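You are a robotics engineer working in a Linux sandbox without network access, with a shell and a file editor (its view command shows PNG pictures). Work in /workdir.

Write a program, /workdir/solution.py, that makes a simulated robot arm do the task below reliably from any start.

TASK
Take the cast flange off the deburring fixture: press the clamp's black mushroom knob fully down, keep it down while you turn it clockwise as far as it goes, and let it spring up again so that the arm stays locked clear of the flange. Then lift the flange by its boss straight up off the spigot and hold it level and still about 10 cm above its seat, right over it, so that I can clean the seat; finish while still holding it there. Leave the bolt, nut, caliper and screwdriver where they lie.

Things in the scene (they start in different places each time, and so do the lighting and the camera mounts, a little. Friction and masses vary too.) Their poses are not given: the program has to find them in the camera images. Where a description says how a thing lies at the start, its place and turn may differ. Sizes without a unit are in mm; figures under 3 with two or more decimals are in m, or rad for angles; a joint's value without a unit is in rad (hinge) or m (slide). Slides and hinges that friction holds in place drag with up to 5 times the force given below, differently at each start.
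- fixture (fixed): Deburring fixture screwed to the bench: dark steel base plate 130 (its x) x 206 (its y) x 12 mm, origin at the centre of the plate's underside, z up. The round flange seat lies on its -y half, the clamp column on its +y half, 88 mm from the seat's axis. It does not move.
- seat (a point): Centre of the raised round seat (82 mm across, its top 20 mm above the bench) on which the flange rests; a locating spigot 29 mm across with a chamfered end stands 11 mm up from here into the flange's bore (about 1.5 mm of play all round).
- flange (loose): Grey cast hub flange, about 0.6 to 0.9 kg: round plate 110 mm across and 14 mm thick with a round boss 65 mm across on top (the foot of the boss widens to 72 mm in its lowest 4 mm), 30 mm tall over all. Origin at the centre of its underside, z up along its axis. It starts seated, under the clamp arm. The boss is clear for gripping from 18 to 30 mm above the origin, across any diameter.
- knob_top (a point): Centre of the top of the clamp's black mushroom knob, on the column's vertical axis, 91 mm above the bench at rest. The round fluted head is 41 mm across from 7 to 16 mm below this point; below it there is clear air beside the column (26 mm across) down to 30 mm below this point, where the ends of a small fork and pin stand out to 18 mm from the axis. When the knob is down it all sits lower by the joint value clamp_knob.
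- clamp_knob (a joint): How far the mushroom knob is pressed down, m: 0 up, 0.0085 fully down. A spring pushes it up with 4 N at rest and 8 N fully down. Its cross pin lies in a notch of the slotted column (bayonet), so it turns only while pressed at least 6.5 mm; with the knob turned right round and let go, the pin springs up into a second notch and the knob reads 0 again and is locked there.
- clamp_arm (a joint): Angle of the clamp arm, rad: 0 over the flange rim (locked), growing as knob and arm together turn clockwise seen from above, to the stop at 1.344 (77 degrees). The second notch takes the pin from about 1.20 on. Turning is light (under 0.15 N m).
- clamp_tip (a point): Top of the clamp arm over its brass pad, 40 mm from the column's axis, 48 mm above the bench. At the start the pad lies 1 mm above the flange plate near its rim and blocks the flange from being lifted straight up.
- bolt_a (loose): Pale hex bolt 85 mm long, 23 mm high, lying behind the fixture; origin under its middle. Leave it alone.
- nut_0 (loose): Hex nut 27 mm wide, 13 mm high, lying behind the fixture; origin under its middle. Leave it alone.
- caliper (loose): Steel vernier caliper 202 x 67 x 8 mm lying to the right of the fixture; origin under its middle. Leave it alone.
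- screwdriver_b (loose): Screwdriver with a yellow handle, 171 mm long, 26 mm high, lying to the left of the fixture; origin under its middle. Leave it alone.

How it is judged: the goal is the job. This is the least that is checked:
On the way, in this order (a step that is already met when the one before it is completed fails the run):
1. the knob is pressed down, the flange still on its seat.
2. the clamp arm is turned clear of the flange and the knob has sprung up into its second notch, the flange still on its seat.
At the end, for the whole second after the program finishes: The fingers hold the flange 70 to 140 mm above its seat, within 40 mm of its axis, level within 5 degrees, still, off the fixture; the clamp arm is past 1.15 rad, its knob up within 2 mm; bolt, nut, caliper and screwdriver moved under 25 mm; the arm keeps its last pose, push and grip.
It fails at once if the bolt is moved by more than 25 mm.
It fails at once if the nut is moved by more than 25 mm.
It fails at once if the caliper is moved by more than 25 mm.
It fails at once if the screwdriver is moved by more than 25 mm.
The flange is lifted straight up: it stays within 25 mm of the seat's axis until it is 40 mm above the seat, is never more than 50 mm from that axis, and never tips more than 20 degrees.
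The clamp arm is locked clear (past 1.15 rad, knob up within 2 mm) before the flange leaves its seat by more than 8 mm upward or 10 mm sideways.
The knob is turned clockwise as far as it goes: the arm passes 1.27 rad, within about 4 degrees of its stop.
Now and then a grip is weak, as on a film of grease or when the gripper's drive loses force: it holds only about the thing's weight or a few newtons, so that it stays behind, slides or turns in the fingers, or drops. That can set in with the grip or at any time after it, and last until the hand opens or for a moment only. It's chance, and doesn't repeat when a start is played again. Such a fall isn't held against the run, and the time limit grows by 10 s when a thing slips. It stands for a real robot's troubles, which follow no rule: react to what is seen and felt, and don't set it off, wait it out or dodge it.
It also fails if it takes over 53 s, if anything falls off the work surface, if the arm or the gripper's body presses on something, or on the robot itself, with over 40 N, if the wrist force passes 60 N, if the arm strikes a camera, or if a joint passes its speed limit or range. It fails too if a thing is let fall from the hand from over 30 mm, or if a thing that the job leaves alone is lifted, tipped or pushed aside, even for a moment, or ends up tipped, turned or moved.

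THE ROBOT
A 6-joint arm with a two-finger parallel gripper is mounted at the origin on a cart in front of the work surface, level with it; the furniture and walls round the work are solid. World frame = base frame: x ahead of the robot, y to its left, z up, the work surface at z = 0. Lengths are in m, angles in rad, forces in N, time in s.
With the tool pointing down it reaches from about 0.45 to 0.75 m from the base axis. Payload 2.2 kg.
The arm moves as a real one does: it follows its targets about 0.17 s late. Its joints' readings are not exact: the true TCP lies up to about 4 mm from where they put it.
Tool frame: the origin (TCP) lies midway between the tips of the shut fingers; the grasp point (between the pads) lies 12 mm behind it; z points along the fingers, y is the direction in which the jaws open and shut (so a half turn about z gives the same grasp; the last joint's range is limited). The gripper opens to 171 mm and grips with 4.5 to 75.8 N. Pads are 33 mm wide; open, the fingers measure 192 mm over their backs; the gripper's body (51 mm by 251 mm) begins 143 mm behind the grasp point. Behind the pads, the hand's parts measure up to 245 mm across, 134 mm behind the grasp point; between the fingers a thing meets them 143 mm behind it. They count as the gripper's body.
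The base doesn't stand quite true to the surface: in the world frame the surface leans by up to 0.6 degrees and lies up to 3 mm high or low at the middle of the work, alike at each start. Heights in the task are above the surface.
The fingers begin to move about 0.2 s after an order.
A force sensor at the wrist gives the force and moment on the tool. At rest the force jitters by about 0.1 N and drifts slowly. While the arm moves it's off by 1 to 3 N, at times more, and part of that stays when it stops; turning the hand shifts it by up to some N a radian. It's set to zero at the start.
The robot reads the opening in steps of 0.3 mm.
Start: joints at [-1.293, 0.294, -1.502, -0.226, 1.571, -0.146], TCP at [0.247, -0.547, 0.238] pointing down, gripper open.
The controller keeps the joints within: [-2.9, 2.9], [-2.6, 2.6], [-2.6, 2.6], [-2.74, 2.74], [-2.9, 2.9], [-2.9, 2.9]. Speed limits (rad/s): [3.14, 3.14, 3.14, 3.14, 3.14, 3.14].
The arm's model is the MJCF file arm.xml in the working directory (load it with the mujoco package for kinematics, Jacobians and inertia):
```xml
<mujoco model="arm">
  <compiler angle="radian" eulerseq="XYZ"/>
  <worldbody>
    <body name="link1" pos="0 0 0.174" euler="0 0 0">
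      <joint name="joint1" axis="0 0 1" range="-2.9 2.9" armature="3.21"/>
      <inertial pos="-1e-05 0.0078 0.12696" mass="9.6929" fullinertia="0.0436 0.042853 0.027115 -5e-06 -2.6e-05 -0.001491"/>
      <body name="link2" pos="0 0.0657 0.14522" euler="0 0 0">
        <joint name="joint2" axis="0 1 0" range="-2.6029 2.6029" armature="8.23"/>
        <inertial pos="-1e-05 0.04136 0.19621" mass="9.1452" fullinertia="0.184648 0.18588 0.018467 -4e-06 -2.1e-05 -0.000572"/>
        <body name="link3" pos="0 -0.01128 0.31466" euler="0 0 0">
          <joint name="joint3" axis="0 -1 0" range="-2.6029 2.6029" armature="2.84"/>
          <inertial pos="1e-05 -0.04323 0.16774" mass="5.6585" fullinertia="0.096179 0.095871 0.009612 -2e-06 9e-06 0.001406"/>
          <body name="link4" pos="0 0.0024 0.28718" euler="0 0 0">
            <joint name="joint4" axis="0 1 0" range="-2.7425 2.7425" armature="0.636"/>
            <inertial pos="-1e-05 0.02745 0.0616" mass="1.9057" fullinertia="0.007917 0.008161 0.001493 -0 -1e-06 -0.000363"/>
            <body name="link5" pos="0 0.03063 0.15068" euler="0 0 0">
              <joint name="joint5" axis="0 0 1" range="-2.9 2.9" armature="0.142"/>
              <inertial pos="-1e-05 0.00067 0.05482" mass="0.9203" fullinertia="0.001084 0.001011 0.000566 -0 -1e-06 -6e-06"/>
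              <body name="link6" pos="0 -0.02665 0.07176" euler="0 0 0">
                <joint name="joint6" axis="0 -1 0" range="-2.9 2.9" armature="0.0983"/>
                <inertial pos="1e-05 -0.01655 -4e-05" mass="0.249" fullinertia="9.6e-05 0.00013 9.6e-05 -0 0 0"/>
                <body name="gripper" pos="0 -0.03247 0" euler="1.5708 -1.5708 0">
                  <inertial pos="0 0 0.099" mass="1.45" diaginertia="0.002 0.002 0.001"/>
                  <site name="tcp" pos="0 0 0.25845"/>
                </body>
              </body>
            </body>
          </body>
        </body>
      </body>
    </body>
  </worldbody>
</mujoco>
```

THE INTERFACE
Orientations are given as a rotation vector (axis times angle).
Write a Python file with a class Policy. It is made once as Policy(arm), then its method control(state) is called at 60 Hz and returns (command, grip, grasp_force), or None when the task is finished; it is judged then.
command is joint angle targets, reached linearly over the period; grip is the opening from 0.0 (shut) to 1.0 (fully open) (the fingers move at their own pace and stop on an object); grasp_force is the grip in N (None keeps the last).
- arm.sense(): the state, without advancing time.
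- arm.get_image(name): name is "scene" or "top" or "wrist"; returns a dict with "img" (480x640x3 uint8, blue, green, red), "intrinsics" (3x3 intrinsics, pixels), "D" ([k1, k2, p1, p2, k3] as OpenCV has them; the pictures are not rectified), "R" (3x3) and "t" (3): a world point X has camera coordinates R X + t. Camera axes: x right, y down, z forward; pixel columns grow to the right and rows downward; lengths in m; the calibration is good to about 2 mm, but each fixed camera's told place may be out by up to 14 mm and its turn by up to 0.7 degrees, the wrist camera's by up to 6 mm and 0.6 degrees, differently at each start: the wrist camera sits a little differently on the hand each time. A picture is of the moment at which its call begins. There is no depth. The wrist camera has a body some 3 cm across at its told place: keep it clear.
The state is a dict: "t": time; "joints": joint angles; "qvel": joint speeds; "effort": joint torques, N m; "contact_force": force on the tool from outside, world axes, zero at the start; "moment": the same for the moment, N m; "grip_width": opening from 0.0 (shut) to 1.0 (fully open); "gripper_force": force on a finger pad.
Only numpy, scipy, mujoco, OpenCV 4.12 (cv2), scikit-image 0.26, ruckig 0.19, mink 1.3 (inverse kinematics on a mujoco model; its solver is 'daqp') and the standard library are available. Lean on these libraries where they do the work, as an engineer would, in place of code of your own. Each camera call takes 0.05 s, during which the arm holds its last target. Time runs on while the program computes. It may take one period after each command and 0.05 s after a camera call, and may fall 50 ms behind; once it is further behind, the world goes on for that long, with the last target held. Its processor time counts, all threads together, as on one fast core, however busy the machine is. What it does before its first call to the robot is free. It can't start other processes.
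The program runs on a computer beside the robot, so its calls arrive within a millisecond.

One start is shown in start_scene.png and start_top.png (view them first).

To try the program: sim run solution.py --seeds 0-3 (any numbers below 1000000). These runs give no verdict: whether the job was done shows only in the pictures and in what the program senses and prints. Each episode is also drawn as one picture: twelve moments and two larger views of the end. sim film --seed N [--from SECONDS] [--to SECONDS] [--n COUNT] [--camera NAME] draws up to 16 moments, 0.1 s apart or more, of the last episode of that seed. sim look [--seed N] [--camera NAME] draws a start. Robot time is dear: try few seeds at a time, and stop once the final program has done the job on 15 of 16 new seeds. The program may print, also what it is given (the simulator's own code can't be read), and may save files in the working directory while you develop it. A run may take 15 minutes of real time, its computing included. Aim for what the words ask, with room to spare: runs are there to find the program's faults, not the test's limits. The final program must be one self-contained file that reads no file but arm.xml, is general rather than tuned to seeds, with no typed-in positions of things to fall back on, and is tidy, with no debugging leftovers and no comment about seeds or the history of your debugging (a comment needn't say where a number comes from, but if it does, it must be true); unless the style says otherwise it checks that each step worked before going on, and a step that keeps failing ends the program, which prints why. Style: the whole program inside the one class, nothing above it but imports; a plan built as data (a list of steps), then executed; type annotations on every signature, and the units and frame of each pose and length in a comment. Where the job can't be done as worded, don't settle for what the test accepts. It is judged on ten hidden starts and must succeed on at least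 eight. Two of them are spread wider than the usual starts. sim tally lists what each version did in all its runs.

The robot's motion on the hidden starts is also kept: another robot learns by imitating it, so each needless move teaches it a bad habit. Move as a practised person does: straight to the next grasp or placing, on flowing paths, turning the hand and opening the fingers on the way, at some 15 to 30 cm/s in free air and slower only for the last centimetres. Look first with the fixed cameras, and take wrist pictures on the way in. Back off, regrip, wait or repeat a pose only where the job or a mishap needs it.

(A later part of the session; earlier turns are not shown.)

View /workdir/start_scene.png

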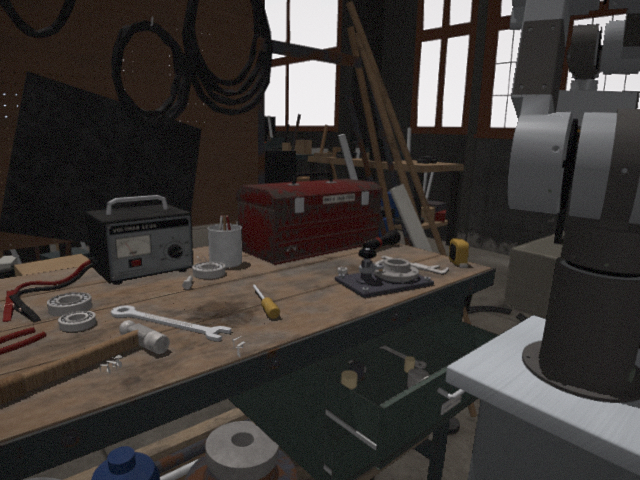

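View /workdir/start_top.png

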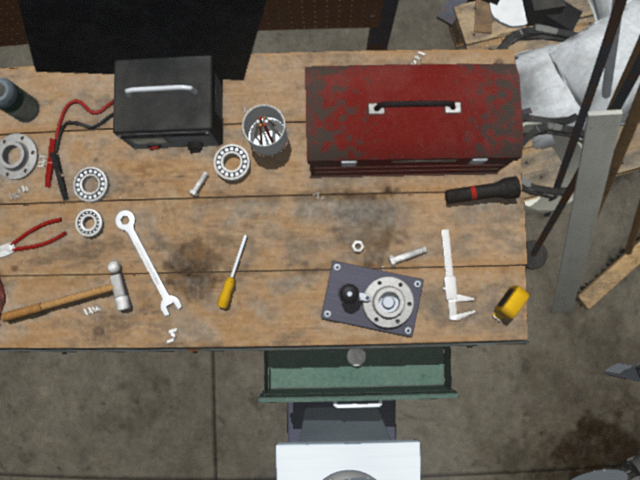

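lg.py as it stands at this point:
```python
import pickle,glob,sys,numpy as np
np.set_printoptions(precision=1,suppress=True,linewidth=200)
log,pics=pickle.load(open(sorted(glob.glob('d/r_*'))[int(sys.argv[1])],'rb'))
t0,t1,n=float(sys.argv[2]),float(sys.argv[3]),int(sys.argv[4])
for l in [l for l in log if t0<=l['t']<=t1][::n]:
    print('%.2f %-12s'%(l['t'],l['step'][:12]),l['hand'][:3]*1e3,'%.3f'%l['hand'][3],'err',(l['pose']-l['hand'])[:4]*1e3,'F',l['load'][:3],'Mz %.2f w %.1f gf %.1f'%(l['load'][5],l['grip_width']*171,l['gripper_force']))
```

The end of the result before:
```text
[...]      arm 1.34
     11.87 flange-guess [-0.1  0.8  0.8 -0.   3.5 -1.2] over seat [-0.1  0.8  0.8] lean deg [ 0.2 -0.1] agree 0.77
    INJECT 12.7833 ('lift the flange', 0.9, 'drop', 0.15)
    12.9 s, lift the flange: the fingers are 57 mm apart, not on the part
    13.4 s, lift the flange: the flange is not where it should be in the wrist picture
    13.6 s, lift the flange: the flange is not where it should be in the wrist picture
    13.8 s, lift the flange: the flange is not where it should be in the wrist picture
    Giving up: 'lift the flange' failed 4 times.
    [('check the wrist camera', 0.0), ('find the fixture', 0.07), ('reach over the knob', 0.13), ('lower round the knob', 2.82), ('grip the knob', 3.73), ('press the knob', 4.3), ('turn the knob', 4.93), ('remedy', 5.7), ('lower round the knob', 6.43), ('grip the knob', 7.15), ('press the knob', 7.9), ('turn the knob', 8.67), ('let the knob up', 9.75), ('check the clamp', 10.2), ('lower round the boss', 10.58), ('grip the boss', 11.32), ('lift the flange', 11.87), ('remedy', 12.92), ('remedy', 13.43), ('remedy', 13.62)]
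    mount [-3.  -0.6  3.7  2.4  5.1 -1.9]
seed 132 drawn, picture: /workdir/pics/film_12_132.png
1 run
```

```bash
cd /workdir; cat > pv.py <<'E'
import pickle,glob,sys,cv2,numpy as np
log,pics=pickle.load(open(sorted(glob.glob('d/r_*'))[int(sys.argv[1])],'rb'))
w=[p for p in pics if p['name']=='wrist'][1:13];o=[]
for p in w:
    i=p['img'].copy();cv2.putText(i,'%.2f %s'%(p['st']['t'],p['step']),(5,470),0,.7,(0,255,0),2);o.append(i)
while len(o)%3:o.append(0*o[0])
cv2.imwrite('m.png',np.vstack([np.hstack(o[i:i+3]) for i in range(0,len(o),3)]))
E
python pv.py -1; sim film --seed 132 --from 12.7 --to 14.2 --n 16 --camera wrist
```

View /workdir/m.png

```text
picture: /workdir/pics/part_0_132.png
```

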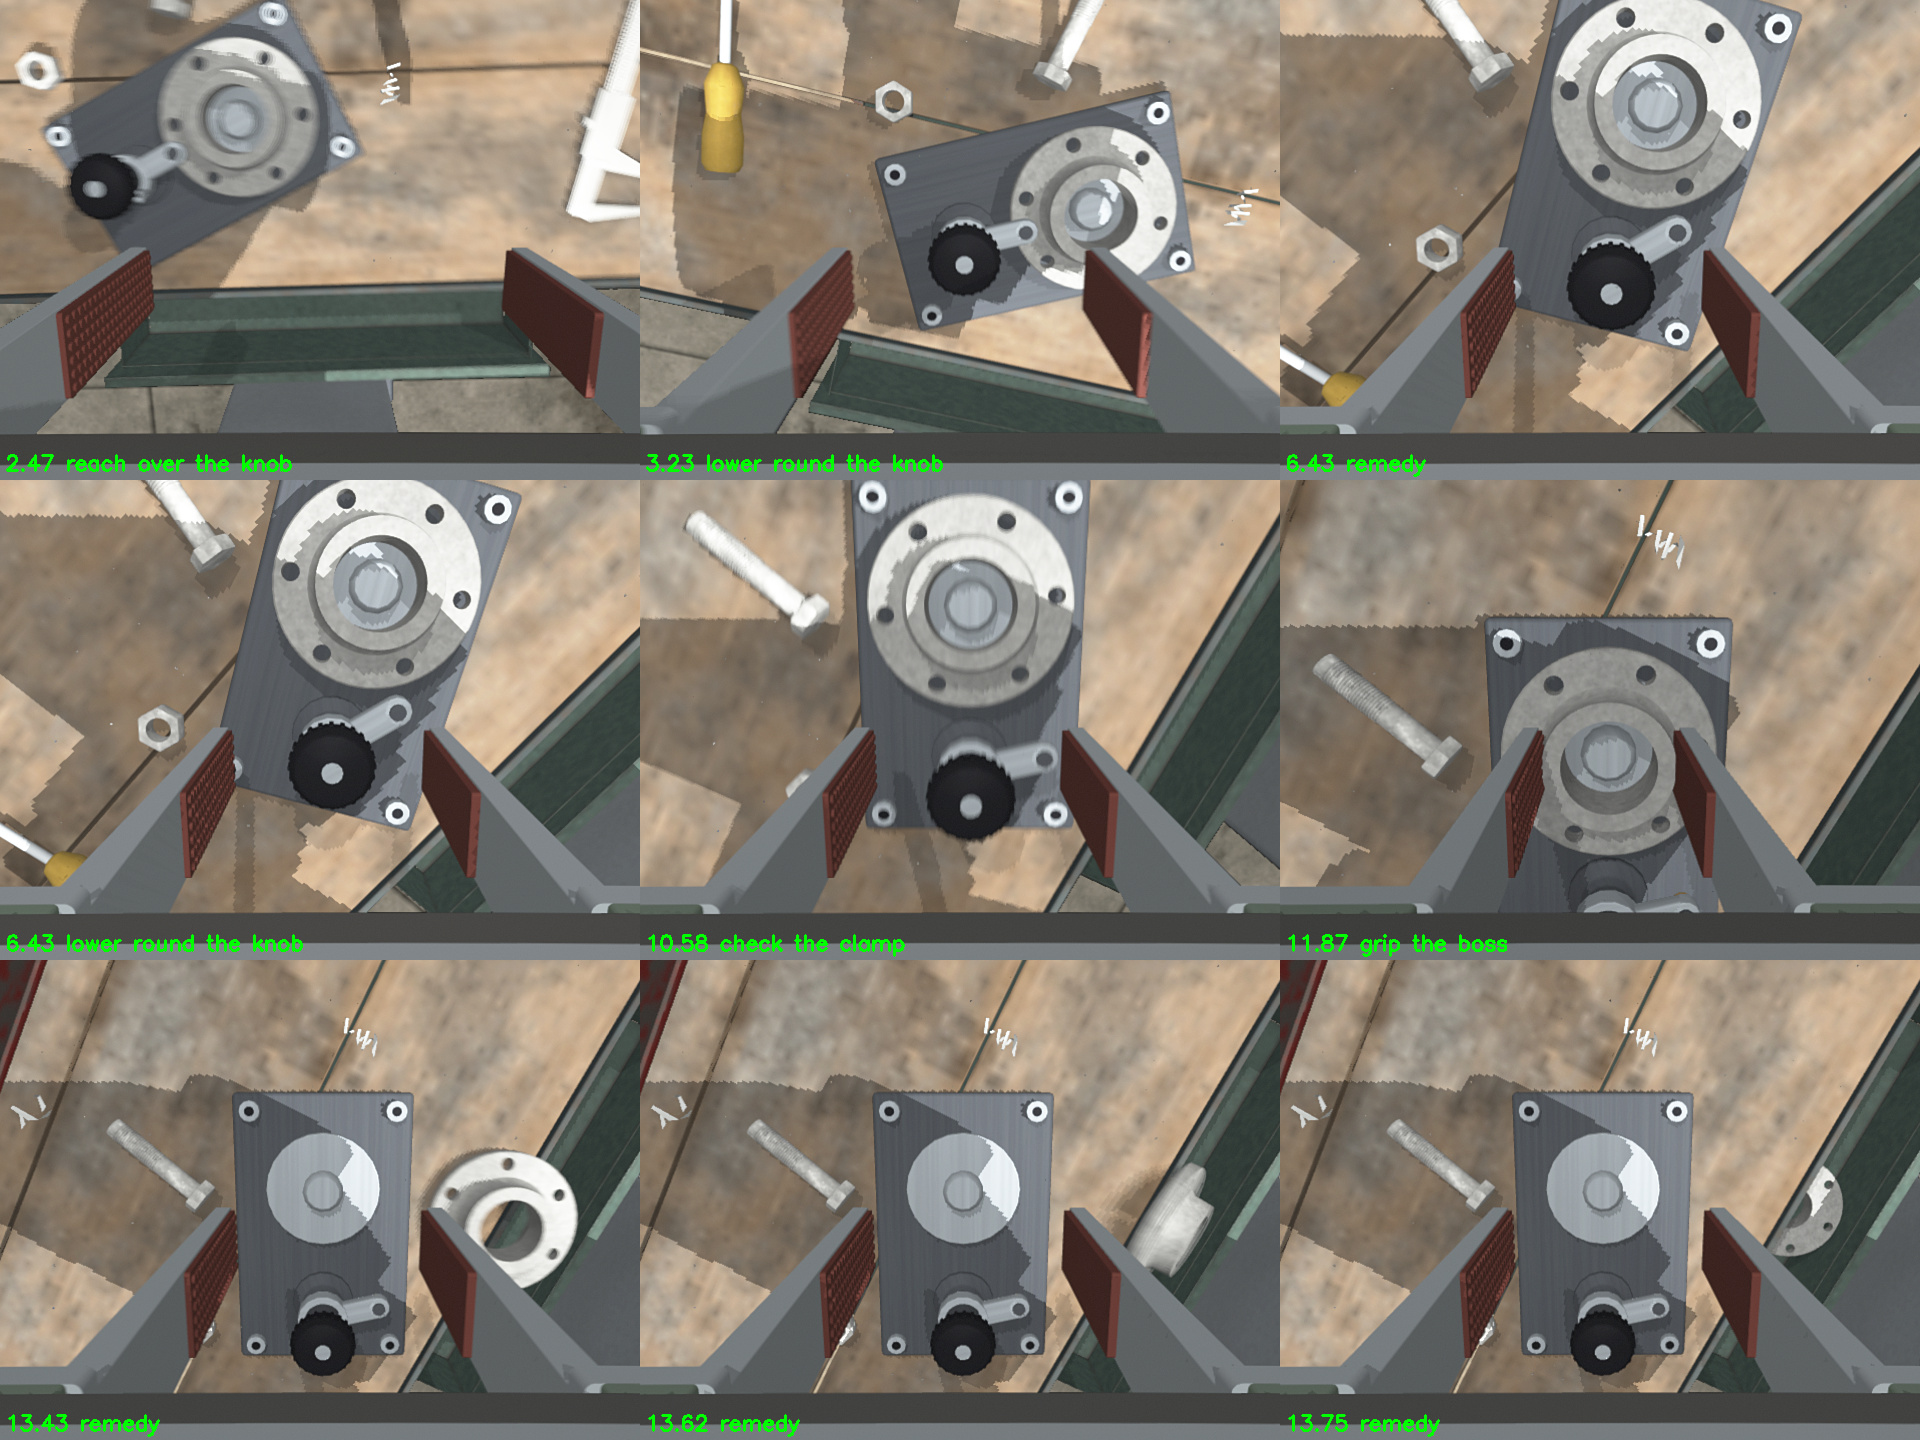

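View /workdir/pics/part_0_132.png

```bash
cd /workdir; python lg.py -1 12.7 13.2 1;  python lg.py -1 7.8 10.2 5
```

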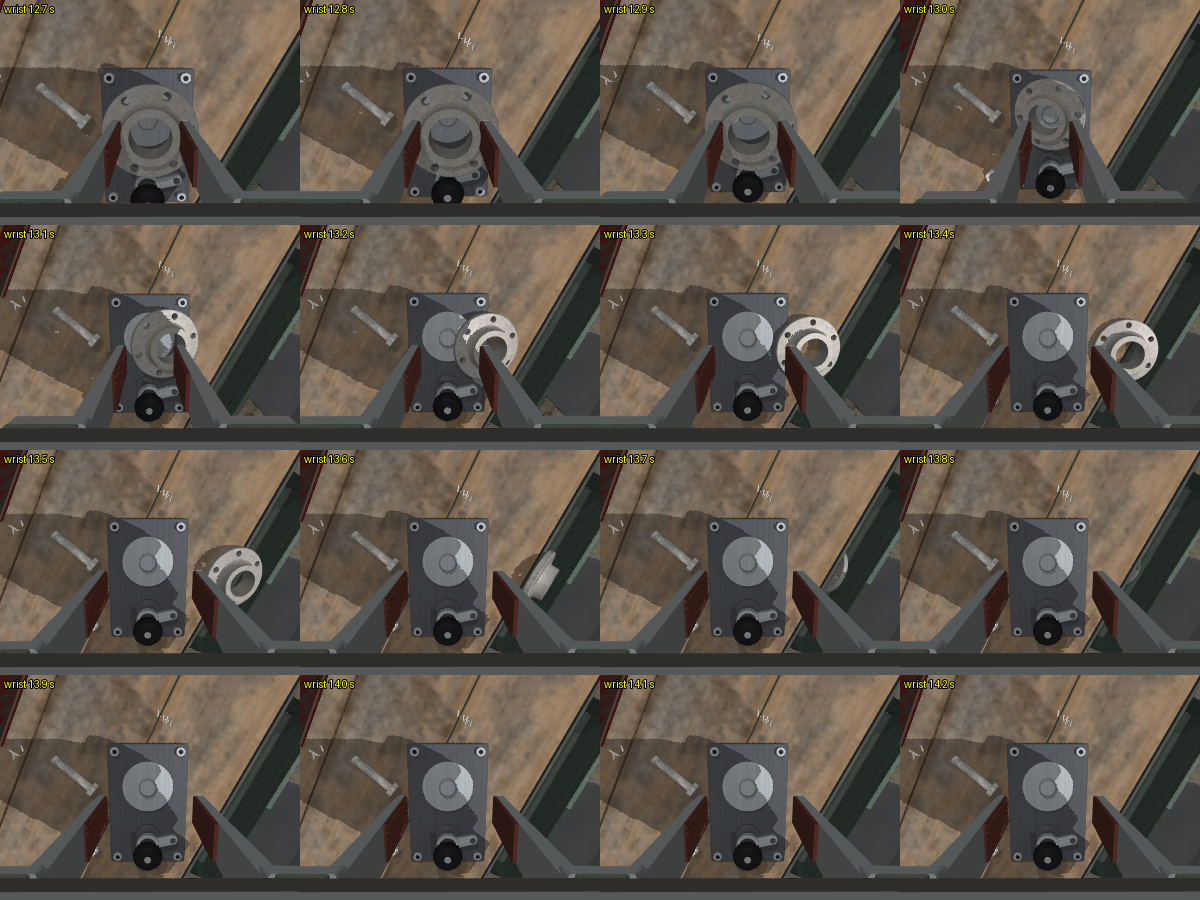

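```text
12.70 lift the fla [503.2  24.5  86.9] -1.118 err [ 2.5 -0.1 30.9  0.1] F [-0.1  0.5 -8.2] Mz 0.00 w 62.8 gf 67.7
12.72 lift the fla [503.3  24.5  89.5] -1.118 err [ 2.5 -0.1 30.8  0.1] F [-0.   0.1 -8.3] Mz 0.00 w 62.8 gf 67.7
12.73 lift the fla [503.3  24.5  92.2] -1.118 err [ 2.4 -0.1 30.5  0.1] F [-0.   0.2 -8.2] Mz 0.00 w 62.8 gf 67.7
12.75 lift the fla [503.3  24.5  94.8] -1.118 err [ 2.4 -0.1 30.2  0.1] F [ 0.3  0.1 -8.2] Mz 0.00 w 62.8 gf 67.7
12.77 lift the fla [503.4  24.5  97.5] -1.118 err [ 2.4 -0.1 29.6  0.1] F [ 0.2  0.2 -8.2] Mz 0.00 w 62.8 gf 67.7
12.78 lift the fla [503.4  24.5 100.1] -1.118 err [ 2.4 -0.1 28.8  0.1] F [ 0.3  0.1 -8.6] Mz 0.00 w 62.8 gf 65.0
12.80 lift the fla [503.5  24.6 102.8] -1.118 err [ 2.3 -0.1 27.8  0. ] F [ 0.4  0.4 -8.2] Mz 0.01 w 63.8 gf 65.0
12.82 lift the fla [503.5  24.5 105.5] -1.118 err [ 2.2 -0.1 26.5  0.1] F [ 0.4  0.6 -7.9] Mz 0.00 w 63.8 gf 65.0
12.83 lift the fla [503.6  24.5 108.2] -1.118 err [ 2.1 -0.1 25.   0.1] F [ 0.4  0.8 -7.9] Mz 0.00 w 63.5 gf 65.0
12.85 lift the fla [503.8  24.5 110.9] -1.118 err [ 2.  -0.1 23.4  0.1] F [ 0.5  1.1 -8. ] Mz 0.01 w 63.5 gf 65.0
12.87 lift the fla [503.9  24.5 113.4] -1.118 err [ 1.9 -0.1 21.6  0. ] F [ 0.4  1.3 -8.1] Mz 0.00 w 63.2 gf 65.0
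12.88 lift the fla [504.   24.5 115.9] -1.118 err [ 1.8 -0.1 19.6  0. ] F [ 0.2  1.2 -7.9] Mz 0.00 w 62.8 gf 65.0
12.90 lift the fla [504.1  24.4 118.4] -1.118 err [ 1.6  0.1 17.5  0.1] F [-1.1  1.1 -6.1] Mz -0.00 w 61.2 gf 65.0
12.92 remedy       [504.5  24.1 120.9] -1.118 err [ 1.3  0.3 15.3  0. ] F [-1.3  0.2 -4.4] Mz 0.00 w 57.1 gf 65.0
12.93 remedy       [505.2  24.3 123.5] -1.118 err [ 0.5  0.1 12.7  0.1] F [-1.   0.6 -2.9] Mz -0.01 w 52.8 gf 0.0
12.95 remedy       [506.   24.1 126.2] -1.118 err [-0.4  0.2 10.1  0. ] F [-0.5  0.6 -1.6] Mz -0.00 w 48.8 gf 0.0
12.97 remedy       [506.8  24.  128.6] -1.118 err [-1.4  0.2  7.7 -0.1] F [-0.3  0.5 -0.3] Mz -0.00 w 44.4 gf 0.0
12.98 remedy       [507.4  24.1 130.7] -1.118 err [-2.2  0.   5.6 -0.1] F [-0.1  0.6  0.6] Mz -0.00 w 40.1 gf 0.0
13.00 remedy       [507.7  24.  132.4] -1.118 err [-2.8  0.1  3.9 -0.1] F [0.1 0.6 1.5] Mz 0.00 w 40.8 gf 0.0
13.02 remedy       [507.8  23.9 133.7] -1.118 err [-3.1  0.2  2.8 -0.1] F [-0.2  0.4  1.7] Mz 0.00 w 41.8 gf 0.0
13.03 remedy       [507.8  24.  134.6] -1.118 err [-3.2  0.1  2.  -0. ] F [-0.1  0.3  1.6] Mz 0.00 w 42.8 gf 0.0
13.05 remedy       [507.6  23.9 135.3] -1.118 err [-3.1  0.2  1.5  0. ] F [-0.2  0.   1.4] Mz 0.00 w 44.4 gf 0.0
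13.07 remedy       [507.2  23.9 135.6] -1.118 err [-2.8  0.2  1.2  0. ] F [-0.1 -0.1  1.2] Mz -0.00 w 46.1 gf 0.0
13.08 remedy       [506.8  24.  135.8] -1.118 err [-2.4  0.1  1.1  0. ] F [-0.3 -0.2  0.9] Mz 0.00 w 48.1 gf 0.0
13.10 remedy       [506.4  24.1 135.8] -1.118 err [-1.9  0.   1.1 -0. ] F [-0.4 -0.   0.7] Mz 0.00 w 49.8 gf 0.0
13.12 remedy       [505.8  24.2 135.8] -1.118 err [-1.4 -0.1  1.2 -0. ] F [-0.4  0.3  0.3] Mz -0.00 w 51.8 gf 0.0
13.13 remedy       [505.3  24.2 135.6] -1.118 err [-0.9 -0.1  1.3 -0. ] F [-0.2  0.1  0.2] Mz 0.00 w 53.8 gf 0.0
13.15 remedy       [504.9  24.3 135.4] -1.118 err [-0.4 -0.2  1.5  0. ] F [-0.1  0.   0.1] Mz -0.00 w 55.8 gf 0.0
13.17 remedy       [504.5  24.3 135.3] -1.118 err [-0.  -0.2  1.6  0. ] F [-0.3 -0.  -0. ] Mz -0.01 w 58.1 gf 0.0
13.18 remedy       [504.2  24.3 135.2] -1.118 err [ 0.3 -0.2  1.7  0.1] F [-0.4 -0.1 -0.2] Mz -0.00 w 60.2 gf 0.0
13.20 remedy       [504.   24.3 135.2] -1.118 err [ 0.5 -0.2  1.7  0. ] F [-0.5 -0.1 -0.3] Mz -0.00 w 62.2 gf 0.0
7.80 grip the kno [466.3 105.4  58.2] -0.528 err [-0.  -0.  -0.   0.1] F [ 0.  -0.  -0.1] Mz 0.01 w 40.4 gf 0.0
7.88 grip the kno [466.3 105.2  58.2] -0.528 err [ 0.   0.1 -0.   0.1] F [-1.3 -0.6  1.6] Mz -0.01 w 38.8 gf 40.0
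7.97 press the kn [466.2 105.2  58.2] -0.528 err [ 0.   0.1 -0.7  0.1] F [-1.3 -0.5  1.7] Mz -0.01 w 38.8 gf 40.0
8.05 press the kn [466.3 105.2  58.1] -0.528 err [-0.   0.1 -1.9  0.1] F [-2.5 -0.4  2.9] Mz -0.02 w 38.8 gf 40.0
8.13 press the kn [466.4 105.2  57.6] -0.528 err [-0.1  0.1 -1.5  0. ] F [-4.9 -0.6  6.4] Mz -0.03 w 38.8 gf 40.0
8.22 press the kn [466.4 105.2  56.8] -0.528 err [-0.1  0.1 -1.   0. ] F [-4.9 -0.5  6.9] Mz -0.03 w 38.8 gf 40.0
8.30 press the kn [466.4 105.2  56.4] -0.528 err [-0.1  0.1 -0.8  0. ] F [-5.  -0.6  7. ] Mz -0.03 w 38.8 gf 40.0
8.38 press the kn [466.4 105.2  56.1] -0.528 err [-0.1  0.1 -0.7  0. ] F [-5.4 -0.6  7.2] Mz -0.03 w 38.8 gf 40.0
8.47 press the kn [466.4 105.2  55.9] -0.528 err [-0.1  0.1 -0.7  0. ] F [-5.4 -0.4  7.4] Mz -0.03 w 38.8 gf 40.0
8.55 press the kn [466.4 105.2  55.7] -0.528 err [-0.2  0.1 -0.8  0. ] F [-6.3 -0.6  8.6] Mz -0.03 w 38.8 gf 40.0
8.63 press the kn [466.5 105.2  55.7] -0.528 err [-0.3  0.2 -0.8 -0. ] F [-8.6 -0.8 12.1] Mz -0.05 w 38.8 gf 40.0
8.72 turn the kno [466.6 105.2  55.6] -0.528 err [-0.5  0.2 -0.9 -2.6] F [-10.5  -0.8  14.8] Mz -0.06 w 38.8 gf 40.0
8.80 turn the kno [466.6 105.2  55.6] -0.528 err [ -0.6   0.2  -0.9 -27.2] F [-11.8  -0.8  16.4] Mz -0.06 w 38.8 gf 40.0
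8.88 turn the kno [466.6 105.2  55.6] -0.535 err [ -0.8   0.2  -0.8 -78.6] F [-12.   -0.8  16.6] Mz 0.08 w 38.8 gf 40.0
8.97 turn the kno [466.6 105.2  55.6] -0.565 err [  -0.9    0.2   -0.8 -142.9] F [-11.2  -0.8  16.7] Mz 0.12 w 38.8 gf 40.0
9.05 turn the kno [466.6 105.2  55.6] -0.622 err [  -1.     0.1   -0.8 -200.3] F [-11.2  -0.5  16.5] Mz 0.13 w 38.8 gf 40.0
9.13 turn the kno [466.6 105.2  55.6] -0.707 err [  -1.1    0.1   -0.8 -230. ] F [-10.1   0.2  16.5] Mz 0.14 w 38.8 gf 40.0
9.22 turn the kno [466.6 105.2  55.6] -0.808 err [  -1.2    0.1   -0.8 -221.9] F [-8.6  0.3 16. ] Mz 0.13 w 38.8 gf 40.0
9.30 turn the kno [466.5 105.2  55.6] -0.911 err [  -1.2    0.1   -0.8 -178.7] F [-8.4 -0.3 16.2] Mz 0.12 w 38.8 gf 40.0
9.38 turn the kno [466.5 105.3  55.6] -0.997 err [  -1.3    0.1   -0.8 -117.2] F [-8.7 -0.1 16.7] Mz 0.11 w 38.8 gf 40.0
9.47 turn the kno [466.5 105.3  55.7] -1.057 err [ -1.3   0.1  -0.8 -59.8] F [-7.8 -0.5 16. ] Mz 0.10 w 38.8 gf 40.0
9.55 turn the kno [466.5 105.3  55.7] -1.090 err [ -1.3   0.1  -0.8 -31.7] F [-6.2 -0.3 14.9] Mz 0.10 w 38.8 gf 40.0
9.63 turn the kno [466.5 105.3  55.7] -1.106 err [ -1.3   0.   -0.9 -28. ] F [-5.4  0.  13.9] Mz 0.11 w 38.8 gf 40.0
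9.72 turn the kno [466.5 105.3  55.7] -1.117 err [ -1.3   0.   -0.9 -29.4] F [-5.1 -0.1 13.7] Mz 0.24 w 38.8 gf 40.0
9.80 let the knob [466.5 105.3  55.7] -1.125 err [ -1.3   0.   -0.6 -31.6] F [-5.1 -0.2 13.4] Mz 0.82 w 38.8 gf 40.0
9.88 let the knob [466.5 105.3  55.7] -1.133 err [ -1.3   0.1   1.4 -13.4] F [-4.5 -0.5 12.8] Mz 1.34 w 38.8 gf 40.0
9.97 let the knob [466.3 105.4  56.1] -1.137 err [-1.2 -0.   3.1 11.1] F [-1.2 -0.5  8.1] Mz 1.53 w 38.8 gf 40.0
10.05 let the knob [466.3 105.4  57.5] -1.133 err [-1.1 -0.   3.7 13.4] F [ 0.5 -0.1  7. ] Mz 1.20 w 38.8 gf 40.0
10.13 let the knob [466.2 105.6  59.3] -1.129 err [-1.  -0.3  3.7  9.4] F [1.5 0.1 4.3] Mz 0.38 w 40.1 gf 0.0
```

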